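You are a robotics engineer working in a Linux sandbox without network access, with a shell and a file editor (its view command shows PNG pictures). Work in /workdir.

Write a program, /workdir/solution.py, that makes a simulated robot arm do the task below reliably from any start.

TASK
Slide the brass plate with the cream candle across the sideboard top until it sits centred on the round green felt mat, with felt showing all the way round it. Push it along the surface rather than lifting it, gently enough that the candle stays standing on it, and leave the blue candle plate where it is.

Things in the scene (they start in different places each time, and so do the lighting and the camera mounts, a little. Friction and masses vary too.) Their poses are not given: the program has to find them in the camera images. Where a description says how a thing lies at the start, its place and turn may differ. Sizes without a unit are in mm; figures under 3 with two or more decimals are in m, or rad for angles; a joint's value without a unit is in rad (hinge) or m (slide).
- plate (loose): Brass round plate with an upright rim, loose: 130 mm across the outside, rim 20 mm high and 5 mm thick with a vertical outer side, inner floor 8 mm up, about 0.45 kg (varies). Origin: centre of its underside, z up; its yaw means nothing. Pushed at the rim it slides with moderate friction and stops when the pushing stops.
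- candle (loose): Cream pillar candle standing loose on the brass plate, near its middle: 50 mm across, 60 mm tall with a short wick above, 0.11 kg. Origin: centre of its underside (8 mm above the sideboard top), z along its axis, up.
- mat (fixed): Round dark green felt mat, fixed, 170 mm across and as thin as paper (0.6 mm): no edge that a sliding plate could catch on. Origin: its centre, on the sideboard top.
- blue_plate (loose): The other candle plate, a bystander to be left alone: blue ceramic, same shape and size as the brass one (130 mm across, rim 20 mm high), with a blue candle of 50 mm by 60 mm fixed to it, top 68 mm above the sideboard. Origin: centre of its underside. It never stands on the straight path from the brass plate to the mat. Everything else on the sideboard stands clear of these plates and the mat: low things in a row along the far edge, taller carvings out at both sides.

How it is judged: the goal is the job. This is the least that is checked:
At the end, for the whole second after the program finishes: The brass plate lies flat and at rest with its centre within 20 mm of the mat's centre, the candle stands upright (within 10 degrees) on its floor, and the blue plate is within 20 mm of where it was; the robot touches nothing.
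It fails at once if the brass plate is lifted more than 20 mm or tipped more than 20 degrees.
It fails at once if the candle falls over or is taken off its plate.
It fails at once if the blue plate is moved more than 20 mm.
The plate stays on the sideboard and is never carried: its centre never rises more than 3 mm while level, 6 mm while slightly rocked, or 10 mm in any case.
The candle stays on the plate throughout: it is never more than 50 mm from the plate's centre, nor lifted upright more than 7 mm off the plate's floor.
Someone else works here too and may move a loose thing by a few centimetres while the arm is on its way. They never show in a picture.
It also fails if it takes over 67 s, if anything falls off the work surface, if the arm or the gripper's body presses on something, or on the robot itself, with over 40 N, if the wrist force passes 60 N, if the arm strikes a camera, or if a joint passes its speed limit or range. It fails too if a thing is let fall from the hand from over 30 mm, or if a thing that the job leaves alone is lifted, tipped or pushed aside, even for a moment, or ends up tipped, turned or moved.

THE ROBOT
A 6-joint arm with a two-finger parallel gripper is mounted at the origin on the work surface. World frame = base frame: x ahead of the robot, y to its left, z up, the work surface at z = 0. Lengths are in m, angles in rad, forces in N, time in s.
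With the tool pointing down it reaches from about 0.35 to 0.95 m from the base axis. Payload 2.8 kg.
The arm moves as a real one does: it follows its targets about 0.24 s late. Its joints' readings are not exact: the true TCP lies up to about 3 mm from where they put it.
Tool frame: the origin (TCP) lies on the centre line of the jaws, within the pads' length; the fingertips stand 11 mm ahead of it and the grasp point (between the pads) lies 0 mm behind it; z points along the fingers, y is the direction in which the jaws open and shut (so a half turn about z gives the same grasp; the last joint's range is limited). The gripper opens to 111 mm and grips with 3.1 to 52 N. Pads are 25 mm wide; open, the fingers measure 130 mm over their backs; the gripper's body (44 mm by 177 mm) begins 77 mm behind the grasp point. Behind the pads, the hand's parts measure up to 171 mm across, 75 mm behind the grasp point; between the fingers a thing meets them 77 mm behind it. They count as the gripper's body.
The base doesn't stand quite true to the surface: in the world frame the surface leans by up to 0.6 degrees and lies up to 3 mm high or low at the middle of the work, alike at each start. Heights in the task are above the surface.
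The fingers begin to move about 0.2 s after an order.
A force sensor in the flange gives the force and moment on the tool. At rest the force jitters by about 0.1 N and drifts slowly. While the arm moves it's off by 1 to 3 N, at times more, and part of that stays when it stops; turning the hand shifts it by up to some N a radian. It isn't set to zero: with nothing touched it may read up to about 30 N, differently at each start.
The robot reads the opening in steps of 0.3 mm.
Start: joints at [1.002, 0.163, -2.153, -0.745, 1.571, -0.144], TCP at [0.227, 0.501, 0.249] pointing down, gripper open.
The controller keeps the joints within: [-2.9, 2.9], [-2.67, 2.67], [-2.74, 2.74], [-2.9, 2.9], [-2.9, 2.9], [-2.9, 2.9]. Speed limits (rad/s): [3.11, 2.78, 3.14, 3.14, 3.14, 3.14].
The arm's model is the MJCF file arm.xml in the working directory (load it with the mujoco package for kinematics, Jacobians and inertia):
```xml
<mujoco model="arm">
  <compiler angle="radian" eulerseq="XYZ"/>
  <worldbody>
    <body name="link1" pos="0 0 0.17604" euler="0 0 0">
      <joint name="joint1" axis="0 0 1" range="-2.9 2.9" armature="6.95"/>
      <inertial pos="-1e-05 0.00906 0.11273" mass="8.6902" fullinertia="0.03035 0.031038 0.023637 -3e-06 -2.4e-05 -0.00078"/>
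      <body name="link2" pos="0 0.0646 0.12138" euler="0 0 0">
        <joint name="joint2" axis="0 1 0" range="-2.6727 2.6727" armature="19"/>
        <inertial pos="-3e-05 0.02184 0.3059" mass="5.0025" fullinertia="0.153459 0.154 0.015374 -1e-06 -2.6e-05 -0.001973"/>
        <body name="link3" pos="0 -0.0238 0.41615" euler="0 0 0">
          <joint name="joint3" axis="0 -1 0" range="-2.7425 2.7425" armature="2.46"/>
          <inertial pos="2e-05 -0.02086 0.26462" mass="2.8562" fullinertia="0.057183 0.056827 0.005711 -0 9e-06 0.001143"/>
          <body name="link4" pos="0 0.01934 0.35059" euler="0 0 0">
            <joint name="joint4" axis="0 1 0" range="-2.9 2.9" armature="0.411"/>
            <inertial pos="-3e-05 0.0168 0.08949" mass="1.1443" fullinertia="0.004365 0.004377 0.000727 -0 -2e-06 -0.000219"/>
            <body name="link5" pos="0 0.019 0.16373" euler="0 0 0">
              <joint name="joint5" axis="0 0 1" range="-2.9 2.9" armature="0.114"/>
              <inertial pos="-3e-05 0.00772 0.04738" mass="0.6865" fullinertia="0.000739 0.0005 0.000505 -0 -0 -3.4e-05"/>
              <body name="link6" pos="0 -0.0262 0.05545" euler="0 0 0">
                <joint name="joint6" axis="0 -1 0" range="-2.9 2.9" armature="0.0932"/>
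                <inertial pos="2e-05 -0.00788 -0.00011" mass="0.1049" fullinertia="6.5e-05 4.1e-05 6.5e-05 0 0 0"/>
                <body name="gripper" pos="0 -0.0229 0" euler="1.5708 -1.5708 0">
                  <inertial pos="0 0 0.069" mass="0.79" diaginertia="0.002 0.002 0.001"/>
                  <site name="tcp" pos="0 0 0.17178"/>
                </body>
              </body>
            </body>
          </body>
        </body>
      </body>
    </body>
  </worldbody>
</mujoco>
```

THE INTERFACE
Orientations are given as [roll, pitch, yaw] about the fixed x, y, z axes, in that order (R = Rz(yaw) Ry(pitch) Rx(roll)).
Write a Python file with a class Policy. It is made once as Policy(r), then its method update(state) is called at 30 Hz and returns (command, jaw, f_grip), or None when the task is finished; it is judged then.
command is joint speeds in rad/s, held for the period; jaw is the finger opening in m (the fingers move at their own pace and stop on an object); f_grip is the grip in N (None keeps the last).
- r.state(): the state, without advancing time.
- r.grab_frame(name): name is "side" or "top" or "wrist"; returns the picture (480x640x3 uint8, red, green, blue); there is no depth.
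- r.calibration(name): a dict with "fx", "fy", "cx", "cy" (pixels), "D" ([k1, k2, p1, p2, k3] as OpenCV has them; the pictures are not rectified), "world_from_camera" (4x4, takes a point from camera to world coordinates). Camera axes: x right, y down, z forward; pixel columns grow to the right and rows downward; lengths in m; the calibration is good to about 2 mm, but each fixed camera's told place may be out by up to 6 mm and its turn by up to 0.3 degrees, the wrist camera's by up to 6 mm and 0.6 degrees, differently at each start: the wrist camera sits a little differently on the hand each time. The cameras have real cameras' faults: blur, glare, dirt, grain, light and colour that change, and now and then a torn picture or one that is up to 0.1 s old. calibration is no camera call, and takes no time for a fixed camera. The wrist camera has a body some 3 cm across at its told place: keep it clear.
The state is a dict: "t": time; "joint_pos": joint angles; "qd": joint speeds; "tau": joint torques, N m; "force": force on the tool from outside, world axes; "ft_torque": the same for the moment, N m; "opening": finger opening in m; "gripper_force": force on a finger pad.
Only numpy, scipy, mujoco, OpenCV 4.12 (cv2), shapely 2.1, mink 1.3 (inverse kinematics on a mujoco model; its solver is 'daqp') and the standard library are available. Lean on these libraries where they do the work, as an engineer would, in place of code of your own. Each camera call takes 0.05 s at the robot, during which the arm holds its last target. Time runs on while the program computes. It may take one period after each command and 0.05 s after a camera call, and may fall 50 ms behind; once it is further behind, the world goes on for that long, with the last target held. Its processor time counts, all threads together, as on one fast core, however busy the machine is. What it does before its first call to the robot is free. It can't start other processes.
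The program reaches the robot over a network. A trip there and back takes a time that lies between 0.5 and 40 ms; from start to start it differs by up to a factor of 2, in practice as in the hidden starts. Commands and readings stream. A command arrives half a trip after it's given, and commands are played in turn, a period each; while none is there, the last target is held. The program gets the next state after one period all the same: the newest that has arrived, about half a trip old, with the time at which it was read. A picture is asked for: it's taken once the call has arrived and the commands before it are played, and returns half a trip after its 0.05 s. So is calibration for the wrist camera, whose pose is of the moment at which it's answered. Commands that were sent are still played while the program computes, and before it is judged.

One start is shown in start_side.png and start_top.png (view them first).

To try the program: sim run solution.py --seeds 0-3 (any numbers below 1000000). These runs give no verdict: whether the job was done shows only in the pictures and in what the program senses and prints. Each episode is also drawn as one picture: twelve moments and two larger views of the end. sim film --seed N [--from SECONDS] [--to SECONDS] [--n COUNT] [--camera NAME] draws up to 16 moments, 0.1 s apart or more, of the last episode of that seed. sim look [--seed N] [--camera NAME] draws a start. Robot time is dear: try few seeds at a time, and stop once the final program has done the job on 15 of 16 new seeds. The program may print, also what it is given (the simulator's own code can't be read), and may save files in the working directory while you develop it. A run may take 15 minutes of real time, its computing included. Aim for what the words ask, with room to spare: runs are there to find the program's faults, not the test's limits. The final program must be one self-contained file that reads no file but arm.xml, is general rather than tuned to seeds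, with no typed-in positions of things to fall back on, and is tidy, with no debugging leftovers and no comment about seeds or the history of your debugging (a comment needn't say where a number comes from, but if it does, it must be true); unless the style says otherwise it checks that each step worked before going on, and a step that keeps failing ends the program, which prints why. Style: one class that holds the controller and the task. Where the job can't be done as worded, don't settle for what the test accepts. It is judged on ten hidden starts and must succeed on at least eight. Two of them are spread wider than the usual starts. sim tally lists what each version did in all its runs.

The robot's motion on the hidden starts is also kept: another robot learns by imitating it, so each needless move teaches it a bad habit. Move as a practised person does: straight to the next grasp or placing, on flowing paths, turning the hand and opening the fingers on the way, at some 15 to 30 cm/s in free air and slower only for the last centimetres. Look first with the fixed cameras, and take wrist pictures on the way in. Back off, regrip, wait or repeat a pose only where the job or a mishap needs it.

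View /workdir/start_side.png

View /workdir/start_top.png

```bash
cd /workdir; ls -la; cat arm.xml | head -5; sim --help; sim run --help; sim look --help; sim film --help; nproc
```

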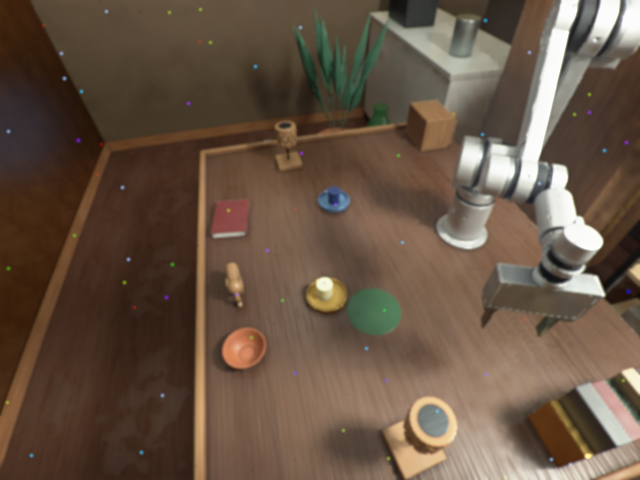

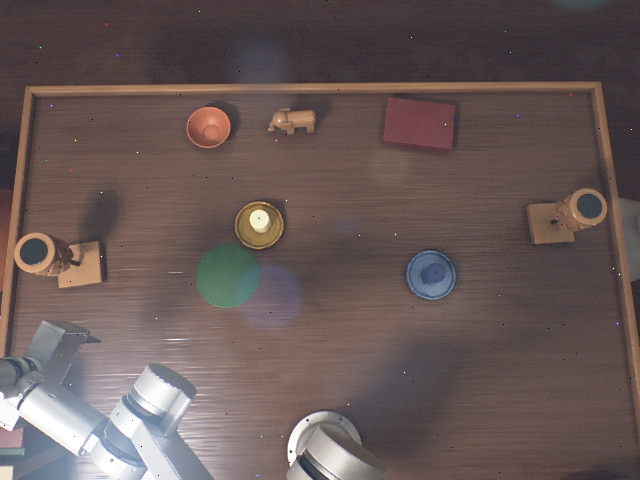

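```text
total 804
drwxr-xr-x  3 agent agent   4096 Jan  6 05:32 .
drwxr-xr-x 23 root  root    4096 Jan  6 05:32 ..
-rw-r--r--  1 agent agent   2086 Jan  1  1970 arm.xml
drwxr-xr-x  2 agent agent   4096 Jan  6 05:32 pics
-rw-r--r--  1 agent agent 355023 Jan  1  1970 start_side.png
-rw-r--r--  1 agent agent 448550 Jan  1  1970 start_top.png
<mujoco model="arm">
  <compiler angle="radian" eulerseq="XYZ"/>
  <worldbody>
    <body name="link1" pos="0 0 0.17604" euler="0 0 0">
      <joint name="joint1" axis="0 0 1" range="-2.9 2.9" armature="6.95"/>
usage: sim [-h] {run,look,film,tally} ...

positional arguments:
  {run,look,film,tally}

options:
  -h, --help            show this help message and exit
usage: sim run [-h] [--seeds SEEDS] [--film] program

positional arguments:
  program

options:
  -h, --help     show this help message and exit
  --seeds SEEDS
  --film
usage: sim look [-h] [--seed SEED] [--camera CAMERA]

options:
  -h, --help       show this help message and exit
  --seed SEED
  --camera CAMERA
usage: sim film [-h] [--seed SEED] [--from START] [--to STOP] [--n N]
                [--camera CAMERA]

options:
  -h, --help       show this help message and exit
  --seed SEED
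  --from START
  --to STOP
  --n N
  --camera CAMERA
4
```

```bash
cd /workdir; for s in 1 2 3 4 5 6 7 8 9 10 11 12; do sim look --seed $s --camera top; done; sim look --seed 1 --camera wrist; sim look --seed 1; ls pics; python -c "import matplotlib; print(matplotlib.__version__)"
```

```text
picture: /workdir/pics/look_1.png
picture: /workdir/pics/look_2.png
picture: /workdir/pics/look_3.png
picture: /workdir/pics/look_4.png
picture: /workdir/pics/look_5.png
picture: /workdir/pics/look_6.png
picture: /workdir/pics/look_7.png
picture: /workdir/pics/look_8.png
picture: /workdir/pics/look_9.png
picture: /workdir/pics/look_10.png
picture: /workdir/pics/look_11.png
picture: /workdir/pics/look_12.png
picture: /workdir/pics/look_13.png
picture: /workdir/pics/look_14.png
look_1.png
look_10.png
look_11.png
look_12.png
look_13.png
look_14.png
look_2.png
look_3.png
look_4.png
look_5.png
look_6.png
look_7.png
look_8.png
look_9.png
Traceback (most recent call last):
  File "<string>", line 1, in <module>
    import matplotlib; print(matplotlib.__version__)
    ^^^^^^^^^^^^^^^^^
ModuleNotFoundError: No module named 'matplotlib'
```

```bash
cd /workdir; python -c "
import cv2,numpy as np
I=[cv2.imread(f'pics/look_{i}.png') for i in range(1,13)]
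print(I[0].shape)
cv2.imwrite('m.png',np.vstack([np.hstack(I[i:i+3]) for i in range(0,12,3)]))"
```

View /workdir/m.png

View /workdir/pics/look_13.png

View /workdir/pics/look_14.png

```text
(480, 640, 3)
```

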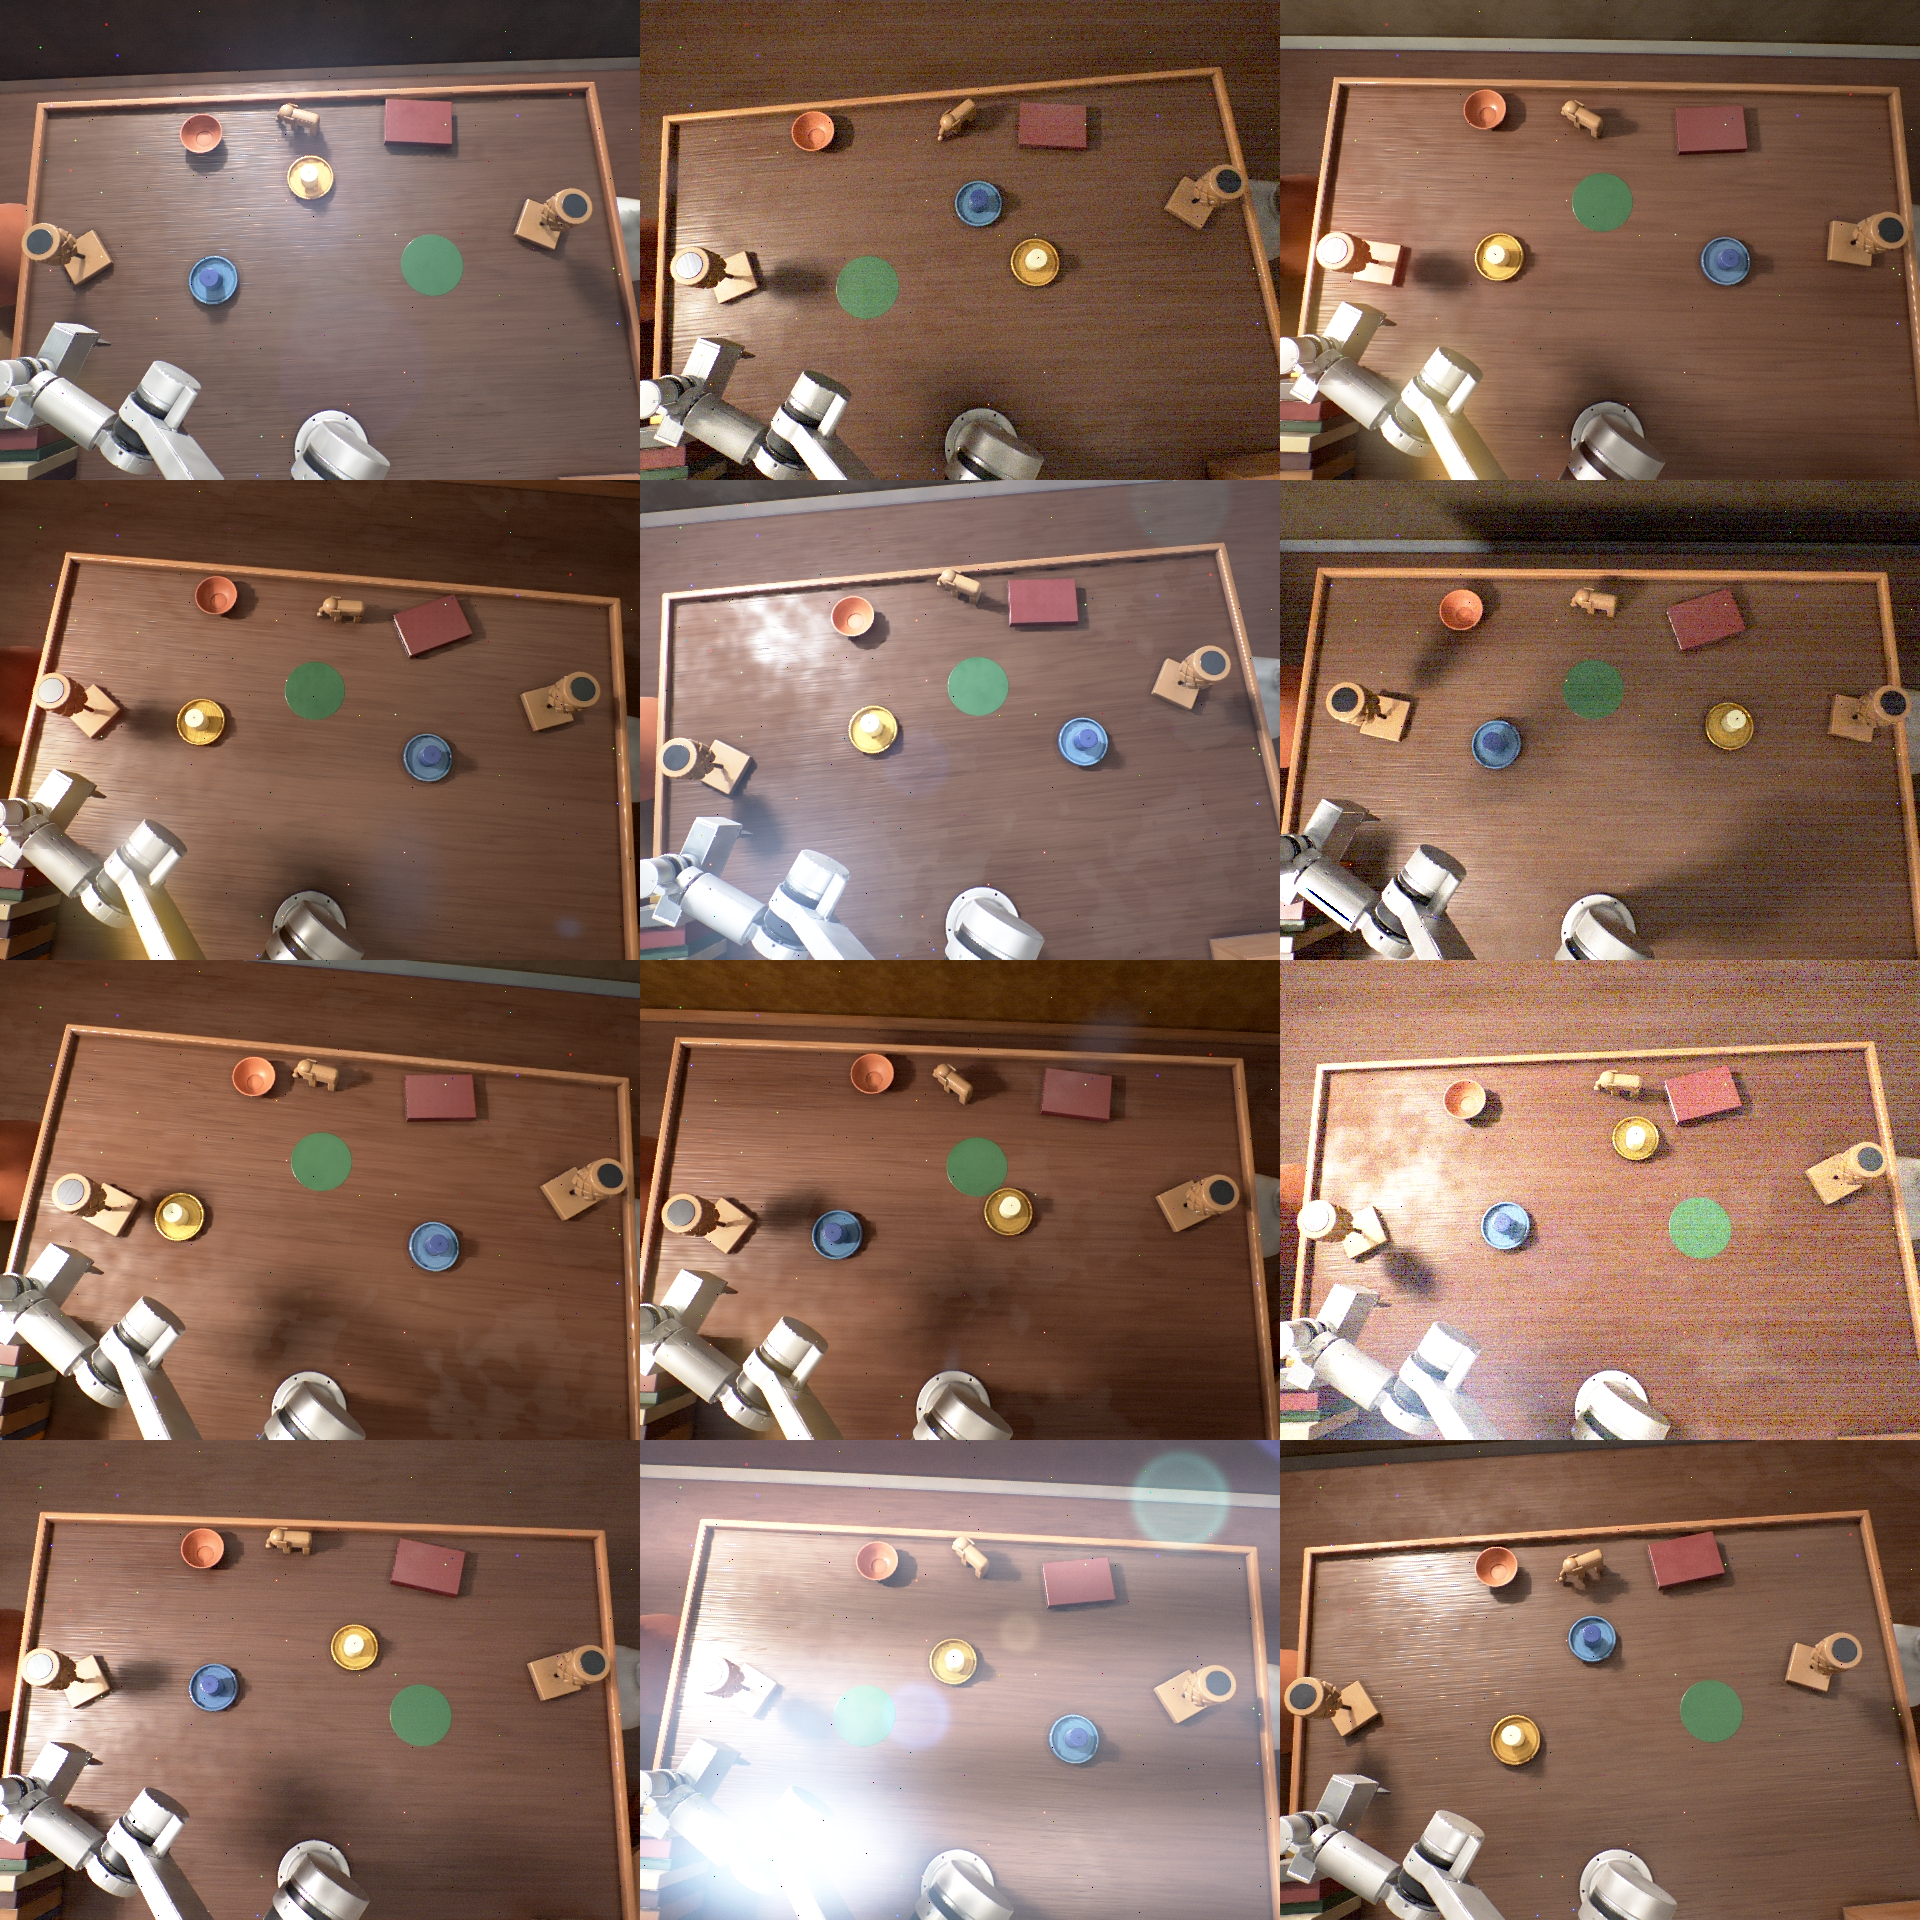

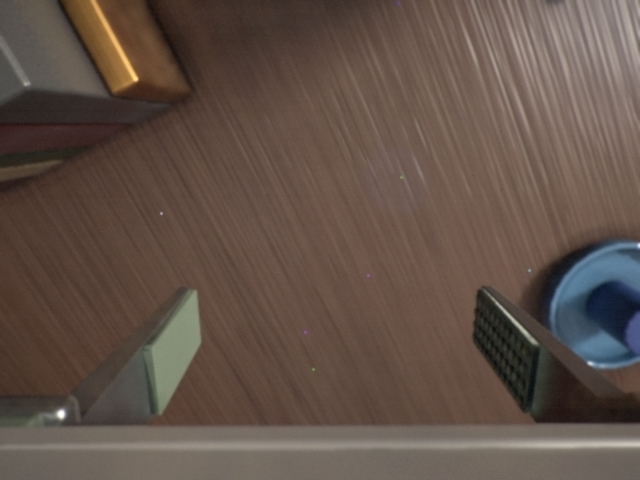

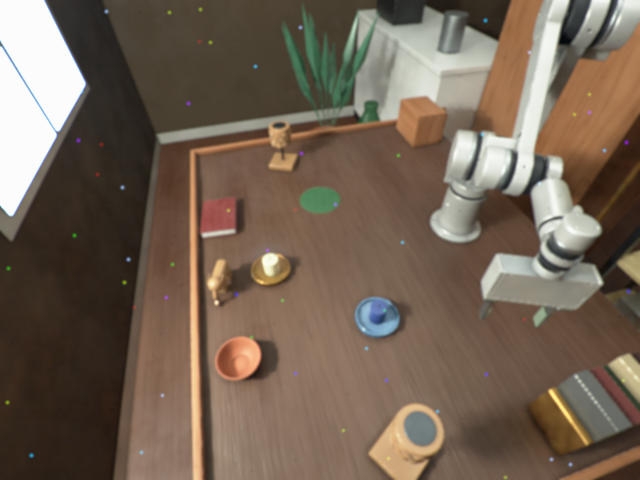

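```bash
cd /workdir; mkdir -p data; cat > probe.py <<'E'
import numpy as np, pickle, time, os
class Policy:
    def __init__(s,r):
        s.r=r
    def update(s,st):
        d={'st':st}
        for c in('top','side','wrist'):
            d[c]=[s.r.grab_frame(c) for _ in range(2)]
            d[c+'_cal']=s.r.calibration(c)
        n='data/p%d.pkl'%time.time_ns()
        pickle.dump(d,open(n,'wb')); print(n)
        np.set_printoptions(precision=4,suppress=True)
        print({c:d[c+'_cal'] for c in('top','side','wrist')},st)
        return None
E
time sim run probe.py --seeds 7; sim run probe.py --seeds 9; sim run probe.py --seeds 11; ls data pics
```

```text
seed 7: ran (1.67 s)
  peaks (forces smoothed over 0.04 s; joint_speed as a share of its limit): {'wrist_N': 0.02, 'joint_speed': 0.0}
  printed:
    data/p1799213591515925072.pkl
    {'top': {'fx': 461.06, 'fy': 460.9133333333333, 'cx': 322.09999999999997, 'cy': 239.18666666666664, 'D': array([ 0.0076, -0.0499, -0.0001, -0.0005,  0.0331]), 'world_from_camera': array([[ 0.1044, -0.9702,  0.2185,  0.2603],
           [-0.9945, -0.1019,  0.0228, -0.0085],
           [ 0.0001, -0.2197, -0.9756,  1.2274],
           [ 0.    ,  0.    ,  0.    ,  1.    ]])}, 'side': {'fx': 333.42857142857144, 'fy': 333.42857142857144, 'cx': 322.35714285714283, 'cy': 248.07142857142858, 'D': array([-0.0317,  0.    ,  0.    ,  0.    ,  0.    ]), 'world_from_camera': array([[-0.9629,  0.2151, -0.1631,  0.7031],
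           [ 0.2694,  0.7285, -0.6298,  0.7356],
           [-0.0167, -0.6504, -0.7594,  0.9011],
           [ 0.    ,  0.    ,  0.    ,  1.    ]])}, 'wrist': {'fx': 432.4, 'fy': 432.2, 'cx': 320.5, 'cy': 239.9, 'D': array([-0.028 ,  0.0185,  0.    ,  0.    ,  0.    ]), 'world_from_camera': array([[ 0.9113, -0.398 , -0.1058,  0.2471],
           [-0.4118, -0.8809, -0.2335,  0.5699],
           [-0.0003,  0.2563, -0.9666,  0.4008],
           [ 0.    ,  0.    ,  0.    ,  1.    ]])}} {'t': 0.0, 'joint_pos': array([ 1.0016,  0.1631, -2.1538, -0.7445,  1.5708, -0.1444]), 'qd': array([-0.0014,  0.0002,  0.0003, -0.0004,  0.0027, -0.0021]), 'tau': array([ -0.0491, -22.9695,  22.1822,  -4.3355,  -0.0167,  -0.0225]), 'force': array([ 2.6158, -8.6934,  0.9414]), 'ft_torque': array([-0.1819, -0.0588, -0.0069]), 'gripper_force': 0.0, 'opening': 0.11097599999999999}
1 run
seed 9: ran (1.66 s)
  peaks (forces smoothed over 0.04 s; joint_speed as a share of its limit): {'wrist_N': 0.02, 'joint_speed': 0.0}
  printed:
    data/p1799213593994032805.pkl
    {'top': {'fx': 461.06, 'fy': 460.9133333333333, 'cx': 322.09999999999997, 'cy': 239.18666666666664, 'D': array([ 0.0076, -0.0499, -0.0001, -0.0005,  0.0331]), 'world_from_camera': array([[-0.0449, -0.9757,  0.2145,  0.2738],
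           [-0.9989,  0.0464,  0.0018,  0.0001],
           [-0.0117, -0.2142, -0.9767,  1.2481],
           [ 0.    ,  0.    ,  0.    ,  1.    ]])}, 'side': {'fx': 333.42857142857144, 'fy': 333.42857142857144, 'cx': 322.35714285714283, 'cy': 248.07142857142858, 'D': array([-0.0317,  0.    ,  0.    ,  0.    ,  0.    ]), 'world_from_camera': array([[-0.9745,  0.1514, -0.1655,  0.7346],
           [ 0.2231,  0.7308, -0.6451,  0.7563],
           [ 0.0233, -0.6656, -0.746 ,  0.9034],
           [ 0.    ,  0.    ,  0.    ,  1.    ]])}, 'wrist': {'fx': 432.4, 'fy': 432.2, 'cx': 320.5, 'cy': 239.9, 'D': array([-0.028 ,  0.0185,  0.    ,  0.    ,  0.    ]), 'world_from_camera': array([[ 0.9113, -0.398 , -0.1058,  0.2471],
           [-0.4118, -0.8809, -0.2335,  0.5699],
           [-0.0003,  0.2563, -0.9666,  0.4008],
           [ 0.    ,  0.    ,  0.    ,  1.    ]])}} {'t': 0.0, 'joint_pos': array([ 1.0016,  0.1631, -2.1538, -0.7445,  1.5708, -0.1444]), 'qd': array([-0.0025, -0.0011, -0.0009, -0.0009,  0.0003, -0.0018]), 'tau': array([ -0.0594, -22.9772,  22.197 ,  -4.3807,  -0.0203,   0.0212]), 'force': array([-4.8119, -3.2084, -6.7642]), 'ft_torque': array([ 0.0745, -0.156 ,  0.0176]), 'gripper_force': 0.0, 'opening': 0.11097599999999999}
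1 run
seed 11: ran (1.69 s)
  peaks (forces smoothed over 0.04 s; joint_speed as a share of its limit): {'wrist_N': 0.02, 'joint_speed': 0.0}
  printed:
    data/p1799213596442761086.pkl
    {'top': {'fx': 461.06, 'fy': 460.9133333333333, 'cx': 322.09999999999997, 'cy': 239.18666666666664, 'D': array([ 0.0076, -0.0499, -0.0001, -0.0005,  0.0331]), 'world_from_camera': array([[ 0.0575, -0.9771,  0.2051,  0.2704],
           [-0.9983, -0.0546,  0.0196, -0.0074],
           [-0.0079, -0.2059, -0.9785,  1.2539],
           [ 0.    ,  0.    ,  0.    ,  1.    ]])}, 'side': {'fx': 333.42857142857144, 'fy': 333.42857142857144, 'cx': 322.35714285714283, 'cy': 248.07142857142858, 'D': array([-0.0317,  0.    ,  0.    ,  0.    ,  0.    ]), 'world_from_camera': array([[-0.958 ,  0.2172, -0.1874,  0.7283],
           [ 0.2869,  0.7291, -0.6213,  0.7376],
           [ 0.0017, -0.649 , -0.7608,  0.9232],
           [ 0.    ,  0.    ,  0.    ,  1.    ]])}, 'wrist': {'fx': 432.4, 'fy': 432.2, 'cx': 320.5, 'cy': 239.9, 'D': array([-0.028 ,  0.0185,  0.    ,  0.    ,  0.    ]), 'world_from_camera': array([[ 0.9113, -0.398 , -0.1058,  0.2471],
           [-0.4118, -0.8809, -0.2335,  0.5699],
           [-0.0003,  0.2563, -0.9666,  0.4008],
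           [ 0.    ,  0.    ,  0.    ,  1.    ]])}} {'t': 0.0, 'joint_pos': array([ 1.0016,  0.1631, -2.1538, -0.7445,  1.5708, -0.1444]), 'qd': array([ 0.0015, -0.0009, -0.003 , -0.0037, -0.0008, -0.0009]), 'tau': array([ -0.0604, -22.9935,  22.1708,  -4.3377,   0.0021,  -0.0342]), 'force': array([-7.2815,  4.6996, -5.6314]), 'ft_torque': array([-0.0754, -0.0258,  0.0802]), 'gripper_force': 0.0, 'opening': 0.11097599999999999}
1 run
data:
p1799213591515925072.pkl
p1799213593994032805.pkl
p1799213596442761086.pkl

pics:
look_1.png
look_10.png
look_11.png
look_12.png
look_13.png
look_14.png
look_2.png
look_3.png
look_4.png
look_5.png
look_6.png
look_7.png
look_8.png
look_9.png

real	0m2.685s
user	0m0.014s
sys	0m0.011s
```

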